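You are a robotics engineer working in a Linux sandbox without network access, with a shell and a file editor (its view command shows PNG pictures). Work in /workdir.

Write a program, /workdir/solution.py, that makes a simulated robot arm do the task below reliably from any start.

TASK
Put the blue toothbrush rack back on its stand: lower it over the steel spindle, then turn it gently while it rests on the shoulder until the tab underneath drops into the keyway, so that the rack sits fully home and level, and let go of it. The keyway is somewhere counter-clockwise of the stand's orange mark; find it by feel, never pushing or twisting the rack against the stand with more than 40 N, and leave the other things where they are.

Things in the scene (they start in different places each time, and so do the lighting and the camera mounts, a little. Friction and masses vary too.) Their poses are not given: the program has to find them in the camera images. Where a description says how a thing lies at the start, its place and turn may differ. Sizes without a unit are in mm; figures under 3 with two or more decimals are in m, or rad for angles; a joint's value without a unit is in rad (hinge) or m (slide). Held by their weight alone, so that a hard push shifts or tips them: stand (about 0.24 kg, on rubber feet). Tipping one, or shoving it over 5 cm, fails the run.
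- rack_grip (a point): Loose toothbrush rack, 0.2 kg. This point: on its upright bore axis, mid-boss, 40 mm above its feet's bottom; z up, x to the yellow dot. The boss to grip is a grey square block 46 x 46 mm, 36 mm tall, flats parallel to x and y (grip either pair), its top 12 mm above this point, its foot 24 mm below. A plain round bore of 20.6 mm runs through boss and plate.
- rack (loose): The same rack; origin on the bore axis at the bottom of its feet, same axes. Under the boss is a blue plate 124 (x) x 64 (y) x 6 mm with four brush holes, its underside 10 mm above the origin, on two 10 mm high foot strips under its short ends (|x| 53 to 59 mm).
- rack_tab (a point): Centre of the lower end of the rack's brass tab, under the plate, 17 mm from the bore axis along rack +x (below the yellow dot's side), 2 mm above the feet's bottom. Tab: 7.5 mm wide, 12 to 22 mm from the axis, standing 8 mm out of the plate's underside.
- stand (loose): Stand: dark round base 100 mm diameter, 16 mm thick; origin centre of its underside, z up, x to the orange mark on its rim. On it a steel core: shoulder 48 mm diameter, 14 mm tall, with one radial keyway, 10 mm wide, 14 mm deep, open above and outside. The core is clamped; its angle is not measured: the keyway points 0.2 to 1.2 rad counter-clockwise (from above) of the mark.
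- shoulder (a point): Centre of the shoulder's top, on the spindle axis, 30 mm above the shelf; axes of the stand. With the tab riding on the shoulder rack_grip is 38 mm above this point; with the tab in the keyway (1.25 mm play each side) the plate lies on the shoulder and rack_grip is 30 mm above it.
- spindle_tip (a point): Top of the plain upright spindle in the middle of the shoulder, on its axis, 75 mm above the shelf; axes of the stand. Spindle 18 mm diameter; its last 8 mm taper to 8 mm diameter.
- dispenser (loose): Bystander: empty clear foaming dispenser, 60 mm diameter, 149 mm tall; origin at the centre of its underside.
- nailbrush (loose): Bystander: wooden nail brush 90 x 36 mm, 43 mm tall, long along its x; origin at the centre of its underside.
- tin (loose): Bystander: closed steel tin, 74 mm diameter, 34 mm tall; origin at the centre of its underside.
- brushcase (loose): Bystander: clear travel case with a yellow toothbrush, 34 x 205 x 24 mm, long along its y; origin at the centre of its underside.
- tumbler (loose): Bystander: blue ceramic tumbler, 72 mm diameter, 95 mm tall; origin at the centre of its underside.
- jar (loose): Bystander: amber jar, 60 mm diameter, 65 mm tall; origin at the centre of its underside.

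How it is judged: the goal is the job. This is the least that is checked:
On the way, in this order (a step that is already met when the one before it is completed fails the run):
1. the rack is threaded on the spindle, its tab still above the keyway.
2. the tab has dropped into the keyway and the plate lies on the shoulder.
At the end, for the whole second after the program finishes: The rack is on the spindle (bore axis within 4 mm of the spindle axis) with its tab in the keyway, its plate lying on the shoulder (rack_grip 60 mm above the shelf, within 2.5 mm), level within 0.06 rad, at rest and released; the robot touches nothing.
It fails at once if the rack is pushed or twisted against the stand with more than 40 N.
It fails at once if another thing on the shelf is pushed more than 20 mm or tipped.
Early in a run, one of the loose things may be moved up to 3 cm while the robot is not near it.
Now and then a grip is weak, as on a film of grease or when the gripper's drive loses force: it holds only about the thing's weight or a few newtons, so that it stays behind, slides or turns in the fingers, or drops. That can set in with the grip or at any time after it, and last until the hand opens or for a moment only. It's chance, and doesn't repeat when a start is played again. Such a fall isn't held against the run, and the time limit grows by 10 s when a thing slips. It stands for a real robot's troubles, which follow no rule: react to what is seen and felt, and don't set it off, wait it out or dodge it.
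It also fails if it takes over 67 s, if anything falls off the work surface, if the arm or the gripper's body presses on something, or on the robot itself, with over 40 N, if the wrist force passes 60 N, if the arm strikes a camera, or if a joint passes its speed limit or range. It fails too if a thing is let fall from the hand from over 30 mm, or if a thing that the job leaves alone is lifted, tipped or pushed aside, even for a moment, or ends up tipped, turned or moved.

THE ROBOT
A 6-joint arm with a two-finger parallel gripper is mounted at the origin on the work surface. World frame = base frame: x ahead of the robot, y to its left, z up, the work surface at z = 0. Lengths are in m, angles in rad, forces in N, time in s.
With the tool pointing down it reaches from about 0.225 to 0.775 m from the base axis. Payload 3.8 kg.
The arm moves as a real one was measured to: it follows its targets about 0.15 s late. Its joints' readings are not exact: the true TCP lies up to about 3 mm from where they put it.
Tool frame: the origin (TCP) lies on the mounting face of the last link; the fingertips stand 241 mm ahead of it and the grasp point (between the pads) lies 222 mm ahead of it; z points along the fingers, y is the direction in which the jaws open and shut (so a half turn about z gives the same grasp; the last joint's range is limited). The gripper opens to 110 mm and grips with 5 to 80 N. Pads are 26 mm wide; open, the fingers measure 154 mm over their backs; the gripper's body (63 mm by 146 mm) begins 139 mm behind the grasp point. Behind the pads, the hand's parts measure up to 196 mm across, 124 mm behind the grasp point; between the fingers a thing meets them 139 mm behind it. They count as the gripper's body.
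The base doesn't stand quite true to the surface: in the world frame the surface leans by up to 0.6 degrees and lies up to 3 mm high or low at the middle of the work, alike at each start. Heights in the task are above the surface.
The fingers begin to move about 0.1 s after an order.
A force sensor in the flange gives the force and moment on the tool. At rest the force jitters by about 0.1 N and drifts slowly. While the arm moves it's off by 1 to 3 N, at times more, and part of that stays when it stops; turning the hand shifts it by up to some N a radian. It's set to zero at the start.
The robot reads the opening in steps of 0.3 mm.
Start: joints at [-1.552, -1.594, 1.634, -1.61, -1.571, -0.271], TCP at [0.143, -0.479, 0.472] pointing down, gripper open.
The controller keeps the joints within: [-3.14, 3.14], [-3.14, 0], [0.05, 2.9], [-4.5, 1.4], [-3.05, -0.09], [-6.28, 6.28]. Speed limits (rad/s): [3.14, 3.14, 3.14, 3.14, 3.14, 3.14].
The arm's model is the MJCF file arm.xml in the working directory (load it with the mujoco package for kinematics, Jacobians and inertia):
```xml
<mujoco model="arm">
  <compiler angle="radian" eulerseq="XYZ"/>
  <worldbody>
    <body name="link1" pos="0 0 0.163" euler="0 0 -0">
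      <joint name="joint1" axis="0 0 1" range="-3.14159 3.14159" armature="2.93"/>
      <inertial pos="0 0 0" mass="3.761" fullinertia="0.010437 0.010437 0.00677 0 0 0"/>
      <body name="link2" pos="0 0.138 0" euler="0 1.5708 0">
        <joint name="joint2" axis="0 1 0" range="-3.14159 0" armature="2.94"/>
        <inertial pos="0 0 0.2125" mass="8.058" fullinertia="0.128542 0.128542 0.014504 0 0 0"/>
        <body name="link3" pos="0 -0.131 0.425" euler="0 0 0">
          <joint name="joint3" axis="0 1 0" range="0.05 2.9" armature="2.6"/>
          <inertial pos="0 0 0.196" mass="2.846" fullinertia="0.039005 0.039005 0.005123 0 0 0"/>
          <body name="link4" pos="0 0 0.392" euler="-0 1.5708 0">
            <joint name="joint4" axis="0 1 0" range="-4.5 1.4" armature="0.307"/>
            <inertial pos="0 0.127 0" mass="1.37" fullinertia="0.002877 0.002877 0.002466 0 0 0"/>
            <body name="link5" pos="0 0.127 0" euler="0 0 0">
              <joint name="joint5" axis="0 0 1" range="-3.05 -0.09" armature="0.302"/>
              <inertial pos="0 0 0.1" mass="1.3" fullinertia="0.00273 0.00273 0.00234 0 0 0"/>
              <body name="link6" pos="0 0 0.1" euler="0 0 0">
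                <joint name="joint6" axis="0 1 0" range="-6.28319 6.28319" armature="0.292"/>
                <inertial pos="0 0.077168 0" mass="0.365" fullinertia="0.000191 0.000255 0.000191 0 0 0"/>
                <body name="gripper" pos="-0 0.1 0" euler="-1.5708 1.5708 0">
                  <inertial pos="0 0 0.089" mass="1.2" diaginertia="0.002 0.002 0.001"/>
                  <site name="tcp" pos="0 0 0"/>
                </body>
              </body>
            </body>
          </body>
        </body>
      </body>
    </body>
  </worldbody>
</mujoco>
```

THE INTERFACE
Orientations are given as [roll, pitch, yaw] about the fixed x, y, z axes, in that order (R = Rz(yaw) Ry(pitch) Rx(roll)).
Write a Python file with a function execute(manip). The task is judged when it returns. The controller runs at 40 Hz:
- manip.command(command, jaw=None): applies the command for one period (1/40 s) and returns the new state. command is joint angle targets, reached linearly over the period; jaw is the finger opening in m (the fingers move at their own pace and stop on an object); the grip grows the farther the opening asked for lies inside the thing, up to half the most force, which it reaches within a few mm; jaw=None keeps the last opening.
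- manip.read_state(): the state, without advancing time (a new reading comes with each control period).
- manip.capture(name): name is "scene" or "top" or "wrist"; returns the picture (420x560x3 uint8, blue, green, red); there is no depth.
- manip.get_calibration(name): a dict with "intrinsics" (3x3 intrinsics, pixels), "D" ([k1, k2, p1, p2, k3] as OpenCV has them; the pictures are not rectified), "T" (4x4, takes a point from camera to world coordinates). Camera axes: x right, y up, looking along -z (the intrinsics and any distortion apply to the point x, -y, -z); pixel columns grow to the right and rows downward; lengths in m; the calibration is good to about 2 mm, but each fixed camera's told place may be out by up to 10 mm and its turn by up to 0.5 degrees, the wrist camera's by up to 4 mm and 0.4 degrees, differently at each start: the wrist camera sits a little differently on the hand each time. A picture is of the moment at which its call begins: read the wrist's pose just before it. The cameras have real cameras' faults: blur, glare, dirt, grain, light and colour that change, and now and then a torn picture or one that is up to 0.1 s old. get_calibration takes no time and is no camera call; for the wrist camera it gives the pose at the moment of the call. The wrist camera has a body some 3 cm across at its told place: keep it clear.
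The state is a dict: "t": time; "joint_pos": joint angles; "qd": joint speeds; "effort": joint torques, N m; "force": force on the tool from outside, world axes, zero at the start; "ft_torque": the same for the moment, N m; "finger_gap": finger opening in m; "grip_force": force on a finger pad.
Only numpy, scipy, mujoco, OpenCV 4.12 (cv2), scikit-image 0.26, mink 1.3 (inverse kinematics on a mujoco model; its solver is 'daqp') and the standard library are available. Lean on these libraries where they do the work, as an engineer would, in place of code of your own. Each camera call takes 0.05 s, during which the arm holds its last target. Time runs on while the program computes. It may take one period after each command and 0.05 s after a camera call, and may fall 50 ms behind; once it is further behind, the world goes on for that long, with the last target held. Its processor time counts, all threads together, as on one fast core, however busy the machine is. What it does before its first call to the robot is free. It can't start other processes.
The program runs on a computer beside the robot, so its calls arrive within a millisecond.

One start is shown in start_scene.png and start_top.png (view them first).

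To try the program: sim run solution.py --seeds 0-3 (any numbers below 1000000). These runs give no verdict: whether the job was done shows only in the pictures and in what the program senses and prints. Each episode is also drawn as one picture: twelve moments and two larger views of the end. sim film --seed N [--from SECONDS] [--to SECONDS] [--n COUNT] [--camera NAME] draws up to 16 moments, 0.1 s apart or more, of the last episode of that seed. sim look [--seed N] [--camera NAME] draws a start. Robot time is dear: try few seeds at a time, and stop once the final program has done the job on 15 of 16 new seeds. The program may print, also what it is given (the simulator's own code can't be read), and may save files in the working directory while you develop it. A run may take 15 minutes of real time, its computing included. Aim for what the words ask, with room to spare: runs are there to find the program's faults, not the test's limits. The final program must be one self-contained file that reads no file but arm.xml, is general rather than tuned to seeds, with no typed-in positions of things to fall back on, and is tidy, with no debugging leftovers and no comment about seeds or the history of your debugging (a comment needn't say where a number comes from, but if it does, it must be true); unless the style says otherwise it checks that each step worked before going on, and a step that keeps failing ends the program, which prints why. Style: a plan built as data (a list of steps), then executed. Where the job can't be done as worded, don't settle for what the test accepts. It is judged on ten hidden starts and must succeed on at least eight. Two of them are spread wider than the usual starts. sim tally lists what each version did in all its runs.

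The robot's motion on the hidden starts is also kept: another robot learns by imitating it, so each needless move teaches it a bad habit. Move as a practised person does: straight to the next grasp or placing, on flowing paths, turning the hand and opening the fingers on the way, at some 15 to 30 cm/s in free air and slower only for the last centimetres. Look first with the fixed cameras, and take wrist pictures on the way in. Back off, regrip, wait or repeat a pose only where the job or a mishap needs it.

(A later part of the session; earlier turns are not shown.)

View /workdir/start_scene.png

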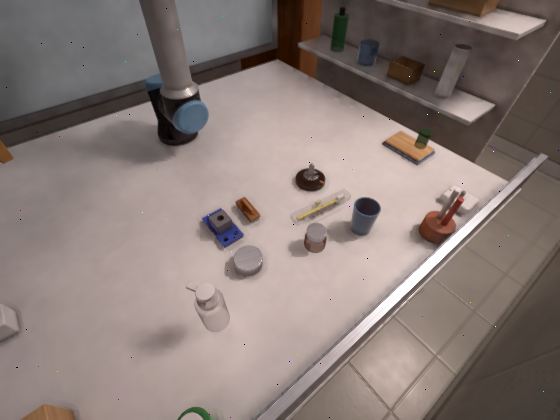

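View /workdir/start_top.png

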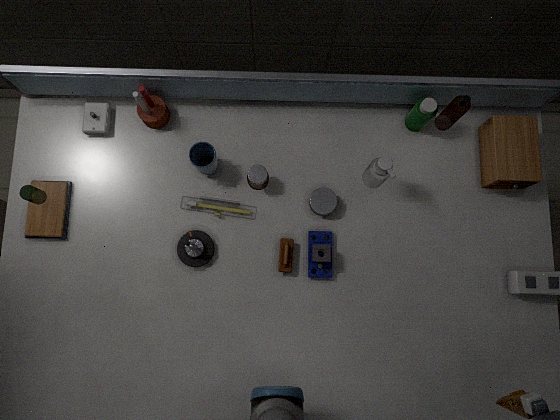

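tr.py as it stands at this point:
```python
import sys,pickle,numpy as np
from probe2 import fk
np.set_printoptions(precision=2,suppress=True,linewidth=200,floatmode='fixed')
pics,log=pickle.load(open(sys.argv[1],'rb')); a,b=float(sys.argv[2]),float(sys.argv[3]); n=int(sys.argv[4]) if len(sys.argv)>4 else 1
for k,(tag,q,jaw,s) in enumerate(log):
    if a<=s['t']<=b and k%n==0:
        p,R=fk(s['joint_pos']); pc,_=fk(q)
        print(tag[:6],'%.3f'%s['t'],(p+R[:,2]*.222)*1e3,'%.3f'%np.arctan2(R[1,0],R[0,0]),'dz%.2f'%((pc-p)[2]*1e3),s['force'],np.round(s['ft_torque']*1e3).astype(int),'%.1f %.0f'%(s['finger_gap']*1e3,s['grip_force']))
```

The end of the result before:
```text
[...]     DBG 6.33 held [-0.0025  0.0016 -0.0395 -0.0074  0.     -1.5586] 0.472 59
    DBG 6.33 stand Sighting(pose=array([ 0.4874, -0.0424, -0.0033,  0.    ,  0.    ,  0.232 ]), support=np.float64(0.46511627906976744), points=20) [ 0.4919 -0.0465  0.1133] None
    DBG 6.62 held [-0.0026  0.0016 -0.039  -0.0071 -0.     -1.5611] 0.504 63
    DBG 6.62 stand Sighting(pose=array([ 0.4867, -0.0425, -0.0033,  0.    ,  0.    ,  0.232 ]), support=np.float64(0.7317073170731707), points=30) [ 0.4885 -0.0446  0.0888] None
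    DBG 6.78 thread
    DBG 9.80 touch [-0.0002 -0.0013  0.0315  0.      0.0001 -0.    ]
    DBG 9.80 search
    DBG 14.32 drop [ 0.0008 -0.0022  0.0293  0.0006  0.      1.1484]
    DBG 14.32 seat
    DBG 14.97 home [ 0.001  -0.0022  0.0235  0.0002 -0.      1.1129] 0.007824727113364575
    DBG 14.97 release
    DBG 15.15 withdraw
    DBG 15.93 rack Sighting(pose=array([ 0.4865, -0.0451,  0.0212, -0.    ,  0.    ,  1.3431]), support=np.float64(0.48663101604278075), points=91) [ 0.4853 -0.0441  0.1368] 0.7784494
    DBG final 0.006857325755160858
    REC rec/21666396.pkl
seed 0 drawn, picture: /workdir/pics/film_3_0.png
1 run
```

View /workdir/pics/film_3_0.png

```bash
cd /workdir; python tr.py rec/21666396.pkl 3.7 4.7 2; python tr.py rec/21666396.pkl 6.5 13.5 3;  python tr.py rec/21666396.pkl 13.5 15.3 1
python - <<'E'
import pickle,cv2,numpy as np
pics,log=pickle.load(open('rec/21666396.pkl','rb'))
I=[cv2.resize(p[1][110:330,130:410],None,fx=2,fy=2,interpolation=cv2.INTER_CUBIC) for p in pics[-9:]]
cv2.imwrite('t.png',np.vstack([np.hstack(I[i:i+3]) for i in (0,3,6)]))
E
```

View /workdir/t.png

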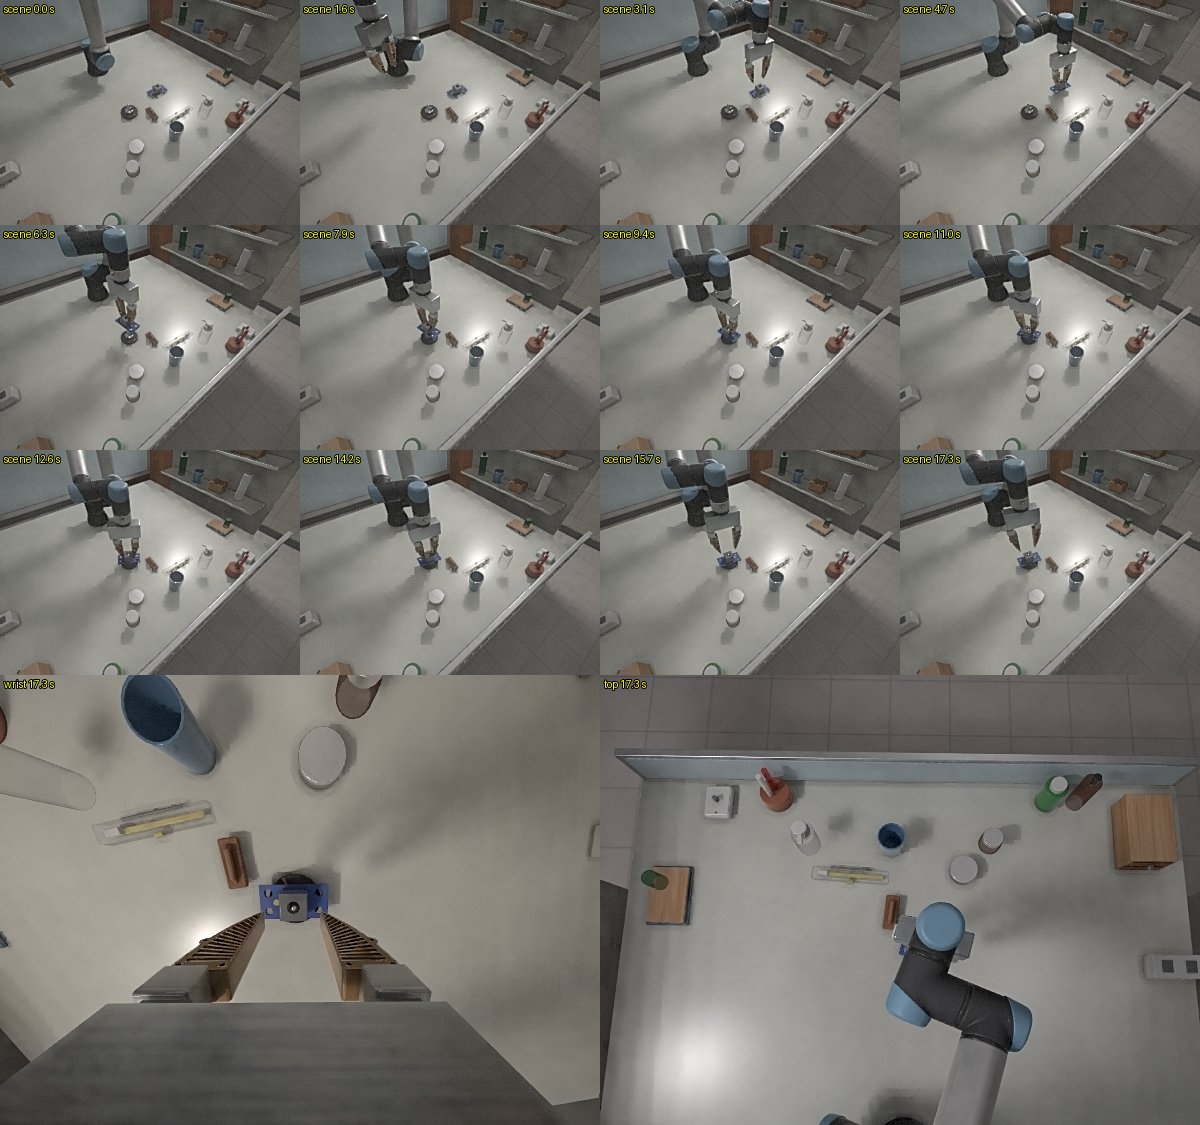

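```text
reach 3.725 [467.92 208.60  63.99] -0.039 dz-16.88 [  5.82 -14.78   0.01] [-462 -238 -107] 76.1 0
reach 3.775 [468.01 208.94  57.47] -0.039 dz-14.11 [  6.99 -15.25   0.10] [-479 -231 -110] 76.1 0
reach 3.825 [468.03 209.12  51.81] -0.039 dz-10.98 [  7.42 -14.84  -0.44] [-481 -229 -111] 76.1 0
reach 3.875 [468.04 209.21  47.28] -0.039 dz-7.99 [  7.30 -14.37  -0.51] [-474 -221 -112] 76.1 0
reach 3.925 [468.03 209.28  43.86] -0.039 dz-5.42 [  6.25 -14.32  -0.85] [-479 -214 -111] 76.1 0
reach 3.975 [468.12 209.31  41.56] -0.039 dz-3.54 [  6.77 -14.83  -0.44] [-485 -240 -113] 76.1 0
grip 4.025 [468.10 209.33  39.94] -0.039 dz-2.11 [  6.54 -14.06  -0.24] [-473 -223 -107] 76.1 0
grip 4.075 [468.10 209.35  38.94] -0.039 dz-1.19 [  6.80 -14.58   0.08] [-470 -219 -104] 76.1 0
grip 4.125 [468.12 209.36  38.37] -0.039 dz-0.66 [  6.82 -14.96  -0.03] [-484 -232 -107] 67.0 0
grip 4.175 [468.16 209.26  38.03] -0.039 dz-0.33 [  7.25 -24.54   0.03] [-2576  -363  -101] 50.0 0
grip 4.225 [468.22 209.40  37.93] -0.038 dz-0.24 [  5.56 -14.92   3.96] [-582  200 -109] 44.1 40
grip 4.275 [468.22 209.39  37.90] -0.038 dz-0.21 [  4.89 -14.91   4.99] [-602  477 -112] 44.1 40
lift 4.325 [468.23 209.36  37.91] -0.039 dz2.14 [  5.04 -14.90   3.44] [-584  359 -105] 44.1 40
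lift 4.375 [468.06 209.35  38.22] -0.038 dz7.34 [  6.76 -14.34  -3.32] [-478 -251 -104] 44.1 40
lift 4.425 [467.81 209.29  39.91] -0.039 dz13.15 [  6.31 -14.55  -4.17] [-481 -226 -105] 44.1 40
lift 4.475 [467.73 209.29  43.72] -0.039 dz16.84 [  7.05 -13.85  -4.44] [-488 -217  -99] 44.1 40
lift 4.525 [467.84 209.31  49.27] -0.039 dz18.79 [  7.14 -13.87  -3.63] [-498 -236 -102] 44.1 40
carry 4.625 [468.33 209.42  61.37] -0.038 dz16.55 [  7.63 -15.21  -2.18] [-474 -330 -108] 44.1 40
carry 4.675 [468.10 209.35  66.64] -0.038 dz24.29 [  6.64 -15.38  -4.57] [-492 -225  -98] 44.1 40
carry 6.500 [490.12 -42.16 134.58] 1.776 dz-7.88 [-0.28 -0.29 -2.70] [16 -8  5] 44.1 40
carry 6.575 [489.70 -41.89 130.02] 1.783 dz-5.02 [ 0.04 -0.18 -2.75] [36  0  6] 44.1 40
carry 6.700 [489.44 -41.71 125.77] 1.789 dz-1.52 [ 1.18  0.17 -2.44] [ 29 -22   3] 44.1 40
carry 6.775 [489.17 -41.44 124.73] 1.790 dz-0.89 [ 0.50 -0.43 -2.40] [  0 -49  -3] 44.1 40
thread 6.850 [488.55 -40.72 123.95] 1.791 dz-3.60 [ 0.96 -0.05 -1.53] [30 -7 -3] 44.1 40
thread 6.925 [488.06 -40.14 122.11] 1.792 dz-4.76 [ 0.02  0.42 -1.51] [30 -1 -2] 44.1 40
thread 7.000 [487.72 -39.79 119.47] 1.793 dz-4.27 [ 0.37  0.25 -2.26] [25  5  6] 44.1 40
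thread 7.075 [487.58 -39.65 116.99] 1.793 dz-3.67 [ 0.49  0.05 -1.98] [30 -5  3] 44.1 40
thread 7.150 [487.47 -39.59 114.81] 1.793 dz-3.36 [ 0.54  0.21 -1.71] [20  0  4] 44.1 40
thread 7.225 [487.46 -39.57 112.83] 1.793 dz-3.26 [ 0.67  0.17 -2.27] [ 19 -21   0] 44.1 40
thread 7.300 [487.47 -39.59 110.94] 1.793 dz-3.12 [ 0.63 -0.33 -2.42] [ -1 -17   1] 44.1 40
thread 7.375 [487.45 -39.58 109.11] 1.793 dz-2.73 [ 1.07 -0.00 -2.24] [17 -8  0] 44.1 40
thread 7.450 [487.45 -39.56 107.47] 1.793 dz-2.51 [ 0.72 -0.06 -2.34] [  6 -32  -1] 44.1 40
thread 7.525 [487.47 -39.56 105.98] 1.793 dz-2.49 [ 0.89  0.25 -2.22] [ 14 -22  -1] 44.1 40
thread 7.600 [487.47 -39.58 104.52] 1.793 dz-2.48 [ 0.74  0.13 -2.41] [ 17 -33   1] 44.1 40
thread 7.675 [487.47 -39.57 103.05] 1.793 dz-2.51 [ 0.28  0.16 -2.26] [ 26 -28  -4] 44.1 40
thread 7.750 [487.46 -39.56 101.58] 1.793 dz-2.52 [ 0.32  0.22 -2.28] [ 19 -20  -2] 44.1 40
thread 7.825 [487.48 -39.56 100.10] 1.793 dz-2.52 [ 0.63  0.15 -2.34] [ 14 -18  -2] 44.1 40
thread 7.900 [487.46 -39.57  98.60] 1.793 dz-2.47 [ 0.55  0.42 -1.88] [ -3 -25   0] 44.1 40
thread 7.975 [487.53 -39.75  97.23] 1.793 dz-2.23 [-0.08 -2.16 -0.25] [-671   62   -1] 44.1 40
thread 8.050 [487.60 -40.03  96.11] 1.793 dz-1.10 [ 0.20 -2.66  0.99] [-1137   167    -6] 44.1 40
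thread 8.125 [487.47 -40.13  95.35] 1.793 dz-0.07 [ 0.38 -1.44 -1.95] [-583   -6   -5] 44.1 40
thread 8.200 [487.40 -40.37  95.12] 1.793 dz-0.31 [ 0.62 -0.82 -1.87] [-274  -11    5] 44.1 40
thread 8.275 [487.39 -40.60  94.87] 1.793 dz-1.06 [ 0.69 -0.08 -1.97] [-46 -15  -2] 44.1 40
thread 8.350 [487.38 -40.73  94.24] 1.793 dz-1.77 [ 0.13 -0.55 -1.35] [  8 -12   2] 44.1 40
thread 8.425 [487.34 -40.81  93.21] 1.793 dz-2.08 [ 0.42 -0.22 -1.93] [21 -7  4] 44.1 40
thread 8.500 [487.33 -40.82  91.97] 1.793 dz-2.21 [ 0.89  0.25 -2.13] [ 19 -30  -2] 44.1 40
thread 8.575 [487.34 -40.85  90.66] 1.793 dz-2.67 [ 0.55 -0.21 -2.45] [ 17 -10  -9] 44.1 40
thread 8.650 [487.36 -40.86  89.14] 1.793 dz-3.39 [ 0.48 -0.89 -2.40] [ 18 -10  -3] 44.1 40
thread 8.725 [487.35 -40.86  87.20] 1.793 dz-3.99 [ 1.07  0.01 -1.72] [ 26 -17  -2] 44.1 40
thread 8.800 [487.37 -40.87  84.97] 1.793 dz-4.20 [ 0.89  0.05 -2.31] [ 10 -16   1] 44.1 40
thread 8.875 [487.35 -40.88  82.56] 1.793 dz-4.39 [ 0.33 -0.15 -2.84] [ 21 -21  -6] 44.1 40
thread 8.950 [487.34 -40.85  80.05] 1.793 dz-4.43 [-0.65 -0.56 -2.23] [ 1 -5  0] 44.1 40
thread 9.025 [487.35 -40.86  77.53] 1.793 dz-4.03 [ 0.25 -0.45 -1.87] [  0 -10   4] 44.1 40
thread 9.100 [487.31 -40.85  75.17] 1.793 dz-3.25 [ 0.13 -0.02 -2.40] [  9 -19   1] 44.1 40
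thread 9.175 [487.29 -40.85  73.22] 1.793 dz-2.42 [ 0.53 -0.07 -2.03] [ 17 -25  -7] 44.1 40
thread 9.250 [487.29 -40.85  71.74] 1.793 dz-1.72 [ 0.42 -0.11 -1.92] [  3 -12  -3] 44.1 40
thread 9.325 [487.32 -40.86  70.65] 1.793 dz-1.18 [ 0.69  0.13 -2.11] [ 14 -19  -1] 44.1 40
thread 9.400 [487.31 -40.84  69.86] 1.793 dz-0.90 [ 0.59 -0.16 -2.17] [ 18 -19  -6] 44.1 40
thread 9.475 [487.31 -40.84  69.25] 1.793 dz-0.79 [ 0.79 -0.23 -2.18] [  3 -16  -1] 44.1 40
thread 9.550 [487.31 -40.86  68.71] 1.793 dz-0.76 [ 0.65 -0.16 -2.31] [  9 -23   0] 44.1 40
thread 9.625 [487.33 -40.84  68.20] 1.793 dz-0.76 [ 0.91 -0.05 -1.79] [  1 -22  -2] 44.1 40
thread 9.700 [487.32 -40.86  67.69] 1.793 dz-0.73 [ 0.48 -0.50 -2.13] [-12 -18  10] 44.1 40
thread 9.775 [487.37 -40.88  67.23] 1.793 dz-0.77 [-0.70 -0.38  2.21] [ 32 280   4] 44.1 40
search 9.850 [487.56 -40.97  67.03] 1.793 dz-0.63 [-0.95  0.15  6.52] [125 478   4] 44.1 40
search 9.925 [487.63 -41.03  66.94] 1.799 dz-0.36 [-0.95 -0.24  7.42] [-43 442  -4] 44.1 40
search 10.000 [487.61 -41.16  67.02] 1.814 dz-0.25 [ 0.45 -1.02  4.34] [-381 -194   -7] 44.1 40
search 10.075 [487.42 -41.19  67.06] 1.833 dz-0.24 [ 0.60 -0.27  3.11] [-291 -320  -24] 44.1 40
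search 10.150 [487.26 -41.24  67.08] 1.854 dz-0.24 [ 0.69 -0.13  2.33] [-274 -236  -22] 44.1 40
search 10.225 [487.19 -41.34  67.09] 1.876 dz-0.26 [-0.70 -0.46  2.63] [-305 -135  -17] 44.1 40
search 10.300 [487.17 -41.50  67.08] 1.899 dz-0.26 [-0.18 -1.08  2.98] [-306 -109  -18] 44.1 40
search 10.375 [487.16 -41.60  67.07] 1.921 dz-0.24 [-0.53 -0.78  2.58] [-296 -104  -20] 44.1 40
search 10.450 [487.15 -41.70  67.07] 1.944 dz-0.25 [-0.87 -0.02  2.06] [-281 -112  -20] 44.1 40
search 10.525 [487.13 -41.80  67.08] 1.966 dz-0.27 [-1.10 -0.80  2.66] [-297 -116  -24] 44.1 40
search 10.600 [487.11 -41.93  67.09] 1.989 dz-0.27 [-0.57 -0.77  2.95] [-285 -125  -26] 44.1 40
search 10.675 [487.08 -42.02  67.08] 2.011 dz-0.24 [-1.12 -0.78  3.07] [-283 -130  -17] 44.1 40
search 10.750 [487.02 -42.08  67.07] 2.034 dz-0.22 [-1.97 -0.83  2.78] [-278 -126  -24] 44.1 40
search 10.825 [487.00 -42.17  67.11] 2.056 dz-0.26 [-1.90 -1.20  2.34] [-258 -119  -30] 44.1 40
search 10.900 [486.96 -42.24  67.09] 2.079 dz-0.26 [-1.46 -0.57  2.23] [-251 -119  -24] 44.1 40
search 10.975 [486.91 -42.31  67.08] 2.101 dz-0.28 [-1.90 -0.97  2.29] [-255 -119  -22] 44.1 40
search 11.050 [486.88 -42.38  67.07] 2.124 dz-0.30 [-1.71 -0.47  2.55] [-268 -120  -26] 44.1 40
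search 11.125 [486.86 -42.42  67.05] 2.146 dz-0.29 [-2.90 -0.98  2.60] [-279 -114  -28] 44.1 40
search 11.200 [486.83 -42.49  67.07] 2.169 dz-0.32 [-3.18 -0.18  2.30] [-275 -132  -31] 44.1 40
search 11.275 [486.82 -42.54  67.06] 2.191 dz-0.31 [-3.76 -0.68  2.95] [-283 -120  -33] 44.1 40
search 11.350 [486.77 -42.60  67.05] 2.214 dz-0.30 [-3.58 -0.57  2.90] [-271 -123  -43] 44.1 40
search 11.425 [486.72 -42.66  67.04] 2.236 dz-0.28 [-3.05 -1.33  2.02] [-263 -131  -29] 44.1 40
search 11.500 [486.69 -42.68  67.05] 2.259 dz-0.31 [-3.63 -0.67  1.84] [-249 -143  -31] 44.1 40
search 11.575 [486.65 -42.74  67.05] 2.281 dz-0.34 [-3.61 -0.75  3.03] [-255 -119  -32] 44.1 40
search 11.650 [486.62 -42.79  67.06] 2.304 dz-0.32 [-3.95 -0.76  3.84] [-254  -56  -44] 44.1 40
search 11.725 [486.55 -42.80  67.03] 2.326 dz-0.25 [-4.15 -1.23  3.72] [-244  -30  -35] 44.1 40
search 11.800 [486.50 -42.84  67.05] 2.349 dz-0.24 [-4.39 -0.74  3.02] [-226   -5  -46] 44.1 40
search 11.875 [486.41 -42.86  67.04] 2.371 dz-0.21 [-5.13 -1.40  2.38] [-222   16  -46] 44.1 40
search 11.950 [486.37 -42.92  67.08] 2.394 dz-0.25 [-4.15 -1.29  2.05] [-220   13  -33] 44.1 40
search 12.025 [486.33 -42.96  67.08] 2.416 dz-0.27 [-5.43 -1.72  2.00] [-226   57  -39] 44.1 40
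search 12.100 [486.29 -42.99  67.07] 2.439 dz-0.29 [-5.65 -1.28  2.38] [-224   71  -42] 44.1 40
search 12.175 [486.26 -43.06  67.07] 2.461 dz-0.30 [-5.83 -1.45  2.35] [-227  108  -54] 44.1 40
search 12.250 [486.22 -43.10  67.04] 2.484 dz-0.26 [-6.25 -0.62  3.17] [-215  159  -60] 44.1 40
search 12.325 [486.18 -43.14  67.06] 2.506 dz-0.26 [-6.83 -0.81  3.20] [-213  231  -70] 44.1 40
search 12.400 [486.11 -43.19  67.04] 2.529 dz-0.22 [-7.68 -1.36  2.76] [-258  300  -62] 44.1 40
search 12.475 [486.04 -43.24  67.03] 2.551 dz-0.21 [-7.63 -1.43  3.65] [-273  357  -67] 44.1 40
search 12.550 [485.99 -43.29  67.04] 2.574 dz-0.18 [-7.75 -1.42  3.62] [-268  438  -72] 44.1 40
search 12.625 [485.92 -43.36  67.06] 2.596 dz-0.17 [-8.07 -1.95  2.75] [-294  435  -70] 44.1 40
search 12.700 [485.86 -43.42  67.08] 2.619 dz-0.18 [-7.95 -2.42  2.42] [-293  388  -67] 44.1 40
search 12.775 [485.77 -43.50  67.06] 2.641 dz-0.17 [-7.91 -1.77  1.84] [-264  343  -69] 44.1 40
search 12.850 [485.71 -43.58  67.04] 2.664 dz-0.18 [-8.44 -2.38  2.29] [-276  328  -67] 44.1 40
search 12.925 [485.69 -43.62  67.07] 2.686 dz-0.22 [-8.18 -2.96  1.99] [-303  344  -65] 44.1 40
search 13.000 [485.63 -43.70  67.02] 2.709 dz-0.20 [-8.26 -3.07  2.36] [-325  376  -80] 44.1 40
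search 13.075 [485.59 -43.78  67.02] 2.731 dz-0.20 [-8.21 -2.62  2.42] [-334  427  -82] 44.1 40
search 13.150 [485.55 -43.84  66.99] 2.754 dz-0.19 [-8.55 -3.15  2.46] [-305  458  -79] 44.1 40
search 13.225 [485.50 -43.89  66.98] 2.776 dz-0.17 [-9.46 -3.42  2.49] [-287  458  -78] 44.1 40
search 13.300 [485.45 -43.96  66.98] 2.798 dz-0.19 [-9.03 -3.41  1.66] [-262  429  -73] 44.1 40
search 13.375 [485.40 -44.01  66.96] 2.821 dz-0.20 [-9.29 -2.56  1.86] [-206  404  -79] 44.1 40
search 13.450 [485.35 -44.05  66.92] 2.843 dz-0.19 [-10.00  -2.40   2.63] [-182  414  -94] 44.1 40
search 13.500 [485.34 -44.09  66.91] 2.857 dz-0.19 [-9.83 -2.84  1.70] [-185  412  -85] 44.1 40
search 13.525 [485.33 -44.10  66.90] 2.864 dz-0.19 [-9.87 -2.83  1.68] [-182  424  -87] 44.1 40
search 13.550 [485.32 -44.12  66.88] 2.871 dz-0.18 [-9.79 -2.89  1.35] [-209  425  -73] 44.1 40
search 13.575 [485.30 -44.16  66.86] 2.878 dz-0.18 [-9.56 -3.78  0.92] [-250  416  -73] 44.1 40
search 13.600 [485.29 -44.17  66.84] 2.885 dz-0.18 [-9.75 -3.64  0.74] [-261  403  -74] 44.1 40
search 13.625 [485.25 -44.19  66.81] 2.892 dz-0.18 [-9.97 -4.02  0.13] [-292  396  -82] 44.1 40
search 13.650 [485.22 -44.19  66.76] 2.899 dz-0.16 [-10.08  -3.86  -0.29] [-306  403  -87] 44.1 40
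search 13.675 [485.19 -44.20  66.73] 2.907 dz-0.17 [-9.88 -3.23 -2.11] [-169  502  -61] 44.1 40
search 13.700 [485.10 -44.17  66.62] 2.914 dz-0.12 [-9.72 -3.49 -2.45] [-177  427  -60] 44.1 40
search 13.725 [485.04 -44.16  66.53] 2.920 dz-0.10 [-10.37  -3.43  -2.43] [-197  447  -57] 44.1 40
search 13.750 [485.02 -44.15  66.47] 2.925 dz-0.13 [-9.96 -3.42 -2.11] [-217  454  -56] 44.1 40
search 13.775 [485.00 -44.16  66.42] 2.930 dz-0.15 [-9.98 -3.69 -1.86] [-225  470  -65] 44.1 40
search 13.800 [485.01 -44.18  66.36] 2.933 dz-0.16 [-10.24  -4.06  -1.78] [-242  474  -72] 44.1 40
search 13.825 [485.00 -44.19  66.30] 2.935 dz-0.17 [-10.30  -3.75  -2.04] [-249  474  -63] 44.1 40
search 13.850 [485.00 -44.20  66.25] 2.937 dz-0.18 [-10.25  -3.66  -1.86] [-248  492  -75] 44.1 40
search 13.875 [484.98 -44.20  66.17] 2.938 dz-0.18 [-10.43  -3.47  -1.80] [-248  494  -69] 44.1 40
search 13.900 [484.99 -44.21  66.11] 2.939 dz-0.18 [-10.51  -3.66  -1.73] [-250  492  -82] 44.1 40
search 13.925 [484.99 -44.21  66.06] 2.940 dz-0.20 [-10.30  -3.96  -1.64] [-258  502  -70] 44.1 40
search 13.950 [484.99 -44.21  65.98] 2.940 dz-0.19 [-10.87  -3.55  -1.82] [-257  498  -73] 44.1 40
search 13.975 [484.98 -44.22  65.90] 2.941 dz-0.17 [-10.91  -3.64  -1.38] [-252  504  -76] 44.1 40
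search 14.000 [484.97 -44.23  65.85] 2.941 dz-0.18 [-10.28  -3.42  -1.76] [-253  491  -76] 44.1 40
search 14.025 [484.99 -44.22  65.78] 2.941 dz-0.17 [-10.44  -3.64  -2.01] [-253  487  -73] 44.1 40
search 14.050 [484.97 -44.22  65.71] 2.941 dz-0.17 [-10.61  -3.34  -2.01] [-249  484  -75] 44.1 40
search 14.075 [484.97 -44.22  65.64] 2.941 dz-0.17 [-10.20  -3.51  -1.92] [-243  484  -77] 44.1 40
search 14.100 [484.99 -44.23  65.60] 2.941 dz-0.20 [-10.52  -3.43  -1.55] [-227  470  -75] 44.1 40
search 14.125 [484.98 -44.22  65.52] 2.941 dz-0.19 [-10.38  -3.48  -2.03] [-235  468  -79] 44.1 40
search 14.150 [484.98 -44.23  65.45] 2.941 dz-0.19 [-10.41  -3.16  -1.94] [-234  459  -74] 44.1 40
search 14.175 [484.97 -44.23  65.37] 2.941 dz-0.18 [-10.41  -3.35  -1.94] [-234  465  -73] 44.1 40
search 14.200 [484.97 -44.22  65.32] 2.941 dz-0.20 [-10.12  -3.48  -2.01] [-236  461  -72] 44.1 40
search 14.225 [484.96 -44.23  65.25] 2.941 dz-0.20 [-10.25  -3.29  -1.97] [-225  458  -69] 44.1 40
search 14.250 [484.96 -44.22  65.18] 2.942 dz-0.20 [-10.33  -3.61  -1.77] [-238  457  -73] 44.1 40
search 14.275 [484.96 -44.22  65.11] 2.941 dz-0.19 [-10.28  -3.72  -1.87] [-228  460  -77] 44.1 40
search 14.300 [485.00 -44.24  65.08] 2.942 dz-0.23 [-10.19  -3.47  -1.90] [-239  463  -78] 44.1 40
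search 14.325 [484.96 -44.23  64.98] 2.941 dz-0.20 [-10.13  -3.54  -2.10] [-240  467  -67] 44.1 40
seat 14.350 [484.97 -44.21  64.90] 2.942 dz-0.48 [-10.24  -3.77  -1.85] [-236  452  -70] 44.1 40
seat 14.375 [484.96 -44.22  64.82] 2.941 dz-0.74 [-10.35  -3.78  -1.69] [-229  465  -75] 44.1 40
seat 14.400 [484.98 -44.23  64.73] 2.941 dz-0.98 [-9.99 -4.09 -2.03] [-241  477  -75] 44.1 40
seat 14.425 [485.00 -44.24  64.59] 2.941 dz-1.19 [-10.32  -3.90  -2.07] [-244  473  -79] 44.1 40
seat 14.450 [485.00 -44.22  64.39] 2.940 dz-1.34 [-10.38  -3.88  -1.97] [-250  471  -75] 44.1 40
seat 14.475 [484.98 -44.20  64.14] 2.939 dz-1.44 [-10.06  -3.91  -1.80] [-240  453  -71] 44.1 40
seat 14.500 [485.00 -44.23  63.91] 2.937 dz-1.55 [-10.06  -3.36  -1.62] [-232  443  -78] 44.1 40
seat 14.525 [484.99 -44.20  63.59] 2.936 dz-1.57 [-10.15  -3.68  -1.54] [-219  451  -72] 44.1 40
seat 14.550 [484.98 -44.21  63.29] 2.934 dz-1.58 [-10.19  -3.78  -2.08] [-218  440  -70] 44.1 40
seat 14.575 [485.00 -44.18  62.98] 2.933 dz-1.61 [-10.05  -3.92  -1.87] [-212  417  -57] 44.1 40
seat 14.600 [484.98 -44.18  62.66] 2.931 dz-1.64 [-9.91 -3.41 -2.02] [-200  410  -61] 44.1 40
seat 14.625 [484.99 -44.18  62.33] 2.929 dz-1.65 [-9.99 -4.07 -2.39] [-191  413  -70] 44.1 40
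seat 14.650 [484.99 -44.16  62.00] 2.928 dz-1.69 [-9.96 -3.78 -2.29] [-169  396  -61] 44.1 40
seat 14.675 [484.99 -44.15  61.66] 2.926 dz-1.50 [-9.68 -3.33 -2.43] [-168  374  -67] 44.1 40
seat 14.700 [484.99 -44.15  61.32] 2.924 dz-1.31 [-9.69 -3.55 -2.34] [-155  370  -77] 44.1 40
seat 14.725 [484.98 -44.14  60.99] 2.923 dz-1.14 [-9.98 -3.77 -2.23] [-151  378  -68] 44.1 40
seat 14.750 [485.00 -44.14  60.74] 2.921 dz-1.03 [-9.94 -3.70 -2.23] [-148  361  -77] 44.1 40
seat 14.775 [484.97 -44.12  60.45] 2.919 dz-0.88 [-9.41 -3.43 -1.94] [-137  349  -64] 44.1 40
seat 14.800 [484.99 -44.11  60.24] 2.918 dz-0.82 [-9.71 -3.56 -2.08] [-131  338  -65] 44.1 40
seat 14.825 [484.97 -44.11  60.02] 2.916 dz-0.74 [-9.85 -3.23 -2.01] [-130  335  -63] 44.1 40
seat 14.850 [485.00 -44.10  59.85] 2.914 dz-0.72 [-9.77 -3.56 -2.26] [-116  338  -66] 44.1 40
seat 14.875 [484.99 -44.09  59.67] 2.913 dz-0.67 [-9.50 -3.69 -2.36] [-126  334  -55] 44.1 40
seat 14.900 [485.00 -44.09  59.51] 2.911 dz-0.66 [-9.85 -3.64 -2.23] [-128  330  -61] 44.1 40
seat 14.925 [485.00 -44.08  59.35] 2.909 dz-0.66 [-9.74 -3.40 -1.26] [-48 432 -63] 44.1 40
seat 14.950 [485.05 -44.10  59.25] 2.907 dz-0.69 [-11.10  -2.68   2.30] [ 72 754 -45] 44.1 40
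seat 14.975 [485.10 -44.09  59.19] 2.906 dz-0.69 [-12.31  -2.01   5.02] [ 185 1190   -2] 44.1 40
releas 15.000 [485.13 -44.09  59.11] 2.904 dz-0.62 [-13.24  -2.11   6.86] [ 251 1452   29] 44.1 40
releas 15.025 [485.15 -44.09  59.07] 2.903 dz-0.57 [-13.90  -1.98   8.71] [ 298 1673   61] 44.1 40
releas 15.050 [485.17 -44.08  59.03] 2.902 dz-0.54 [-14.30  -2.01  10.28] [ 328 1855   85] 44.1 40
releas 15.075 [485.20 -44.08  59.01] 2.901 dz-0.51 [-14.79  -1.71  10.99] [ 346 1992   89] 44.1 40
releas 15.100 [485.23 -44.08  58.99] 2.900 dz-0.50 [-8.76 -3.02  1.19] [-163  148  -61] 47.0 0
releas 15.125 [485.26 -44.10  58.87] 2.899 dz-0.37 [-9.98 -3.00  0.14] [-89 318 -77] 53.2 0
releas 15.150 [485.21 -44.07  58.71] 2.899 dz-0.21 [-10.38  -3.08  -0.06] [-106  348  -64] 61.2 0
withdr 15.175 [485.22 -44.06  58.66] 2.899 dz0.62 [-9.86 -3.17  0.30] [-107  342  -64] 67.0 0
withdr 15.200 [485.19 -44.06  58.60] 2.898 dz2.26 [-9.94 -3.54  0.02] [-106  334  -53] 70.9 0
withdr 15.225 [485.12 -44.03  58.67] 2.898 dz4.55 [-9.81 -3.11 -0.09] [-104  346  -57] 72.9 0
withdr 15.250 [485.08 -44.03  59.01] 2.898 dz7.36 [-9.54 -3.00 -0.67] [-110  334  -56] 74.1 0
withdr 15.275 [485.01 -44.00  59.69] 2.898 dz10.62 [-9.38 -3.32 -1.41] [-93 333 -70] 75.0 0
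withdr 15.300 [484.94 -43.96  60.85] 2.898 dz14.18 [-9.74 -3.38 -1.88] [-100  336  -55] 75.3 0
```

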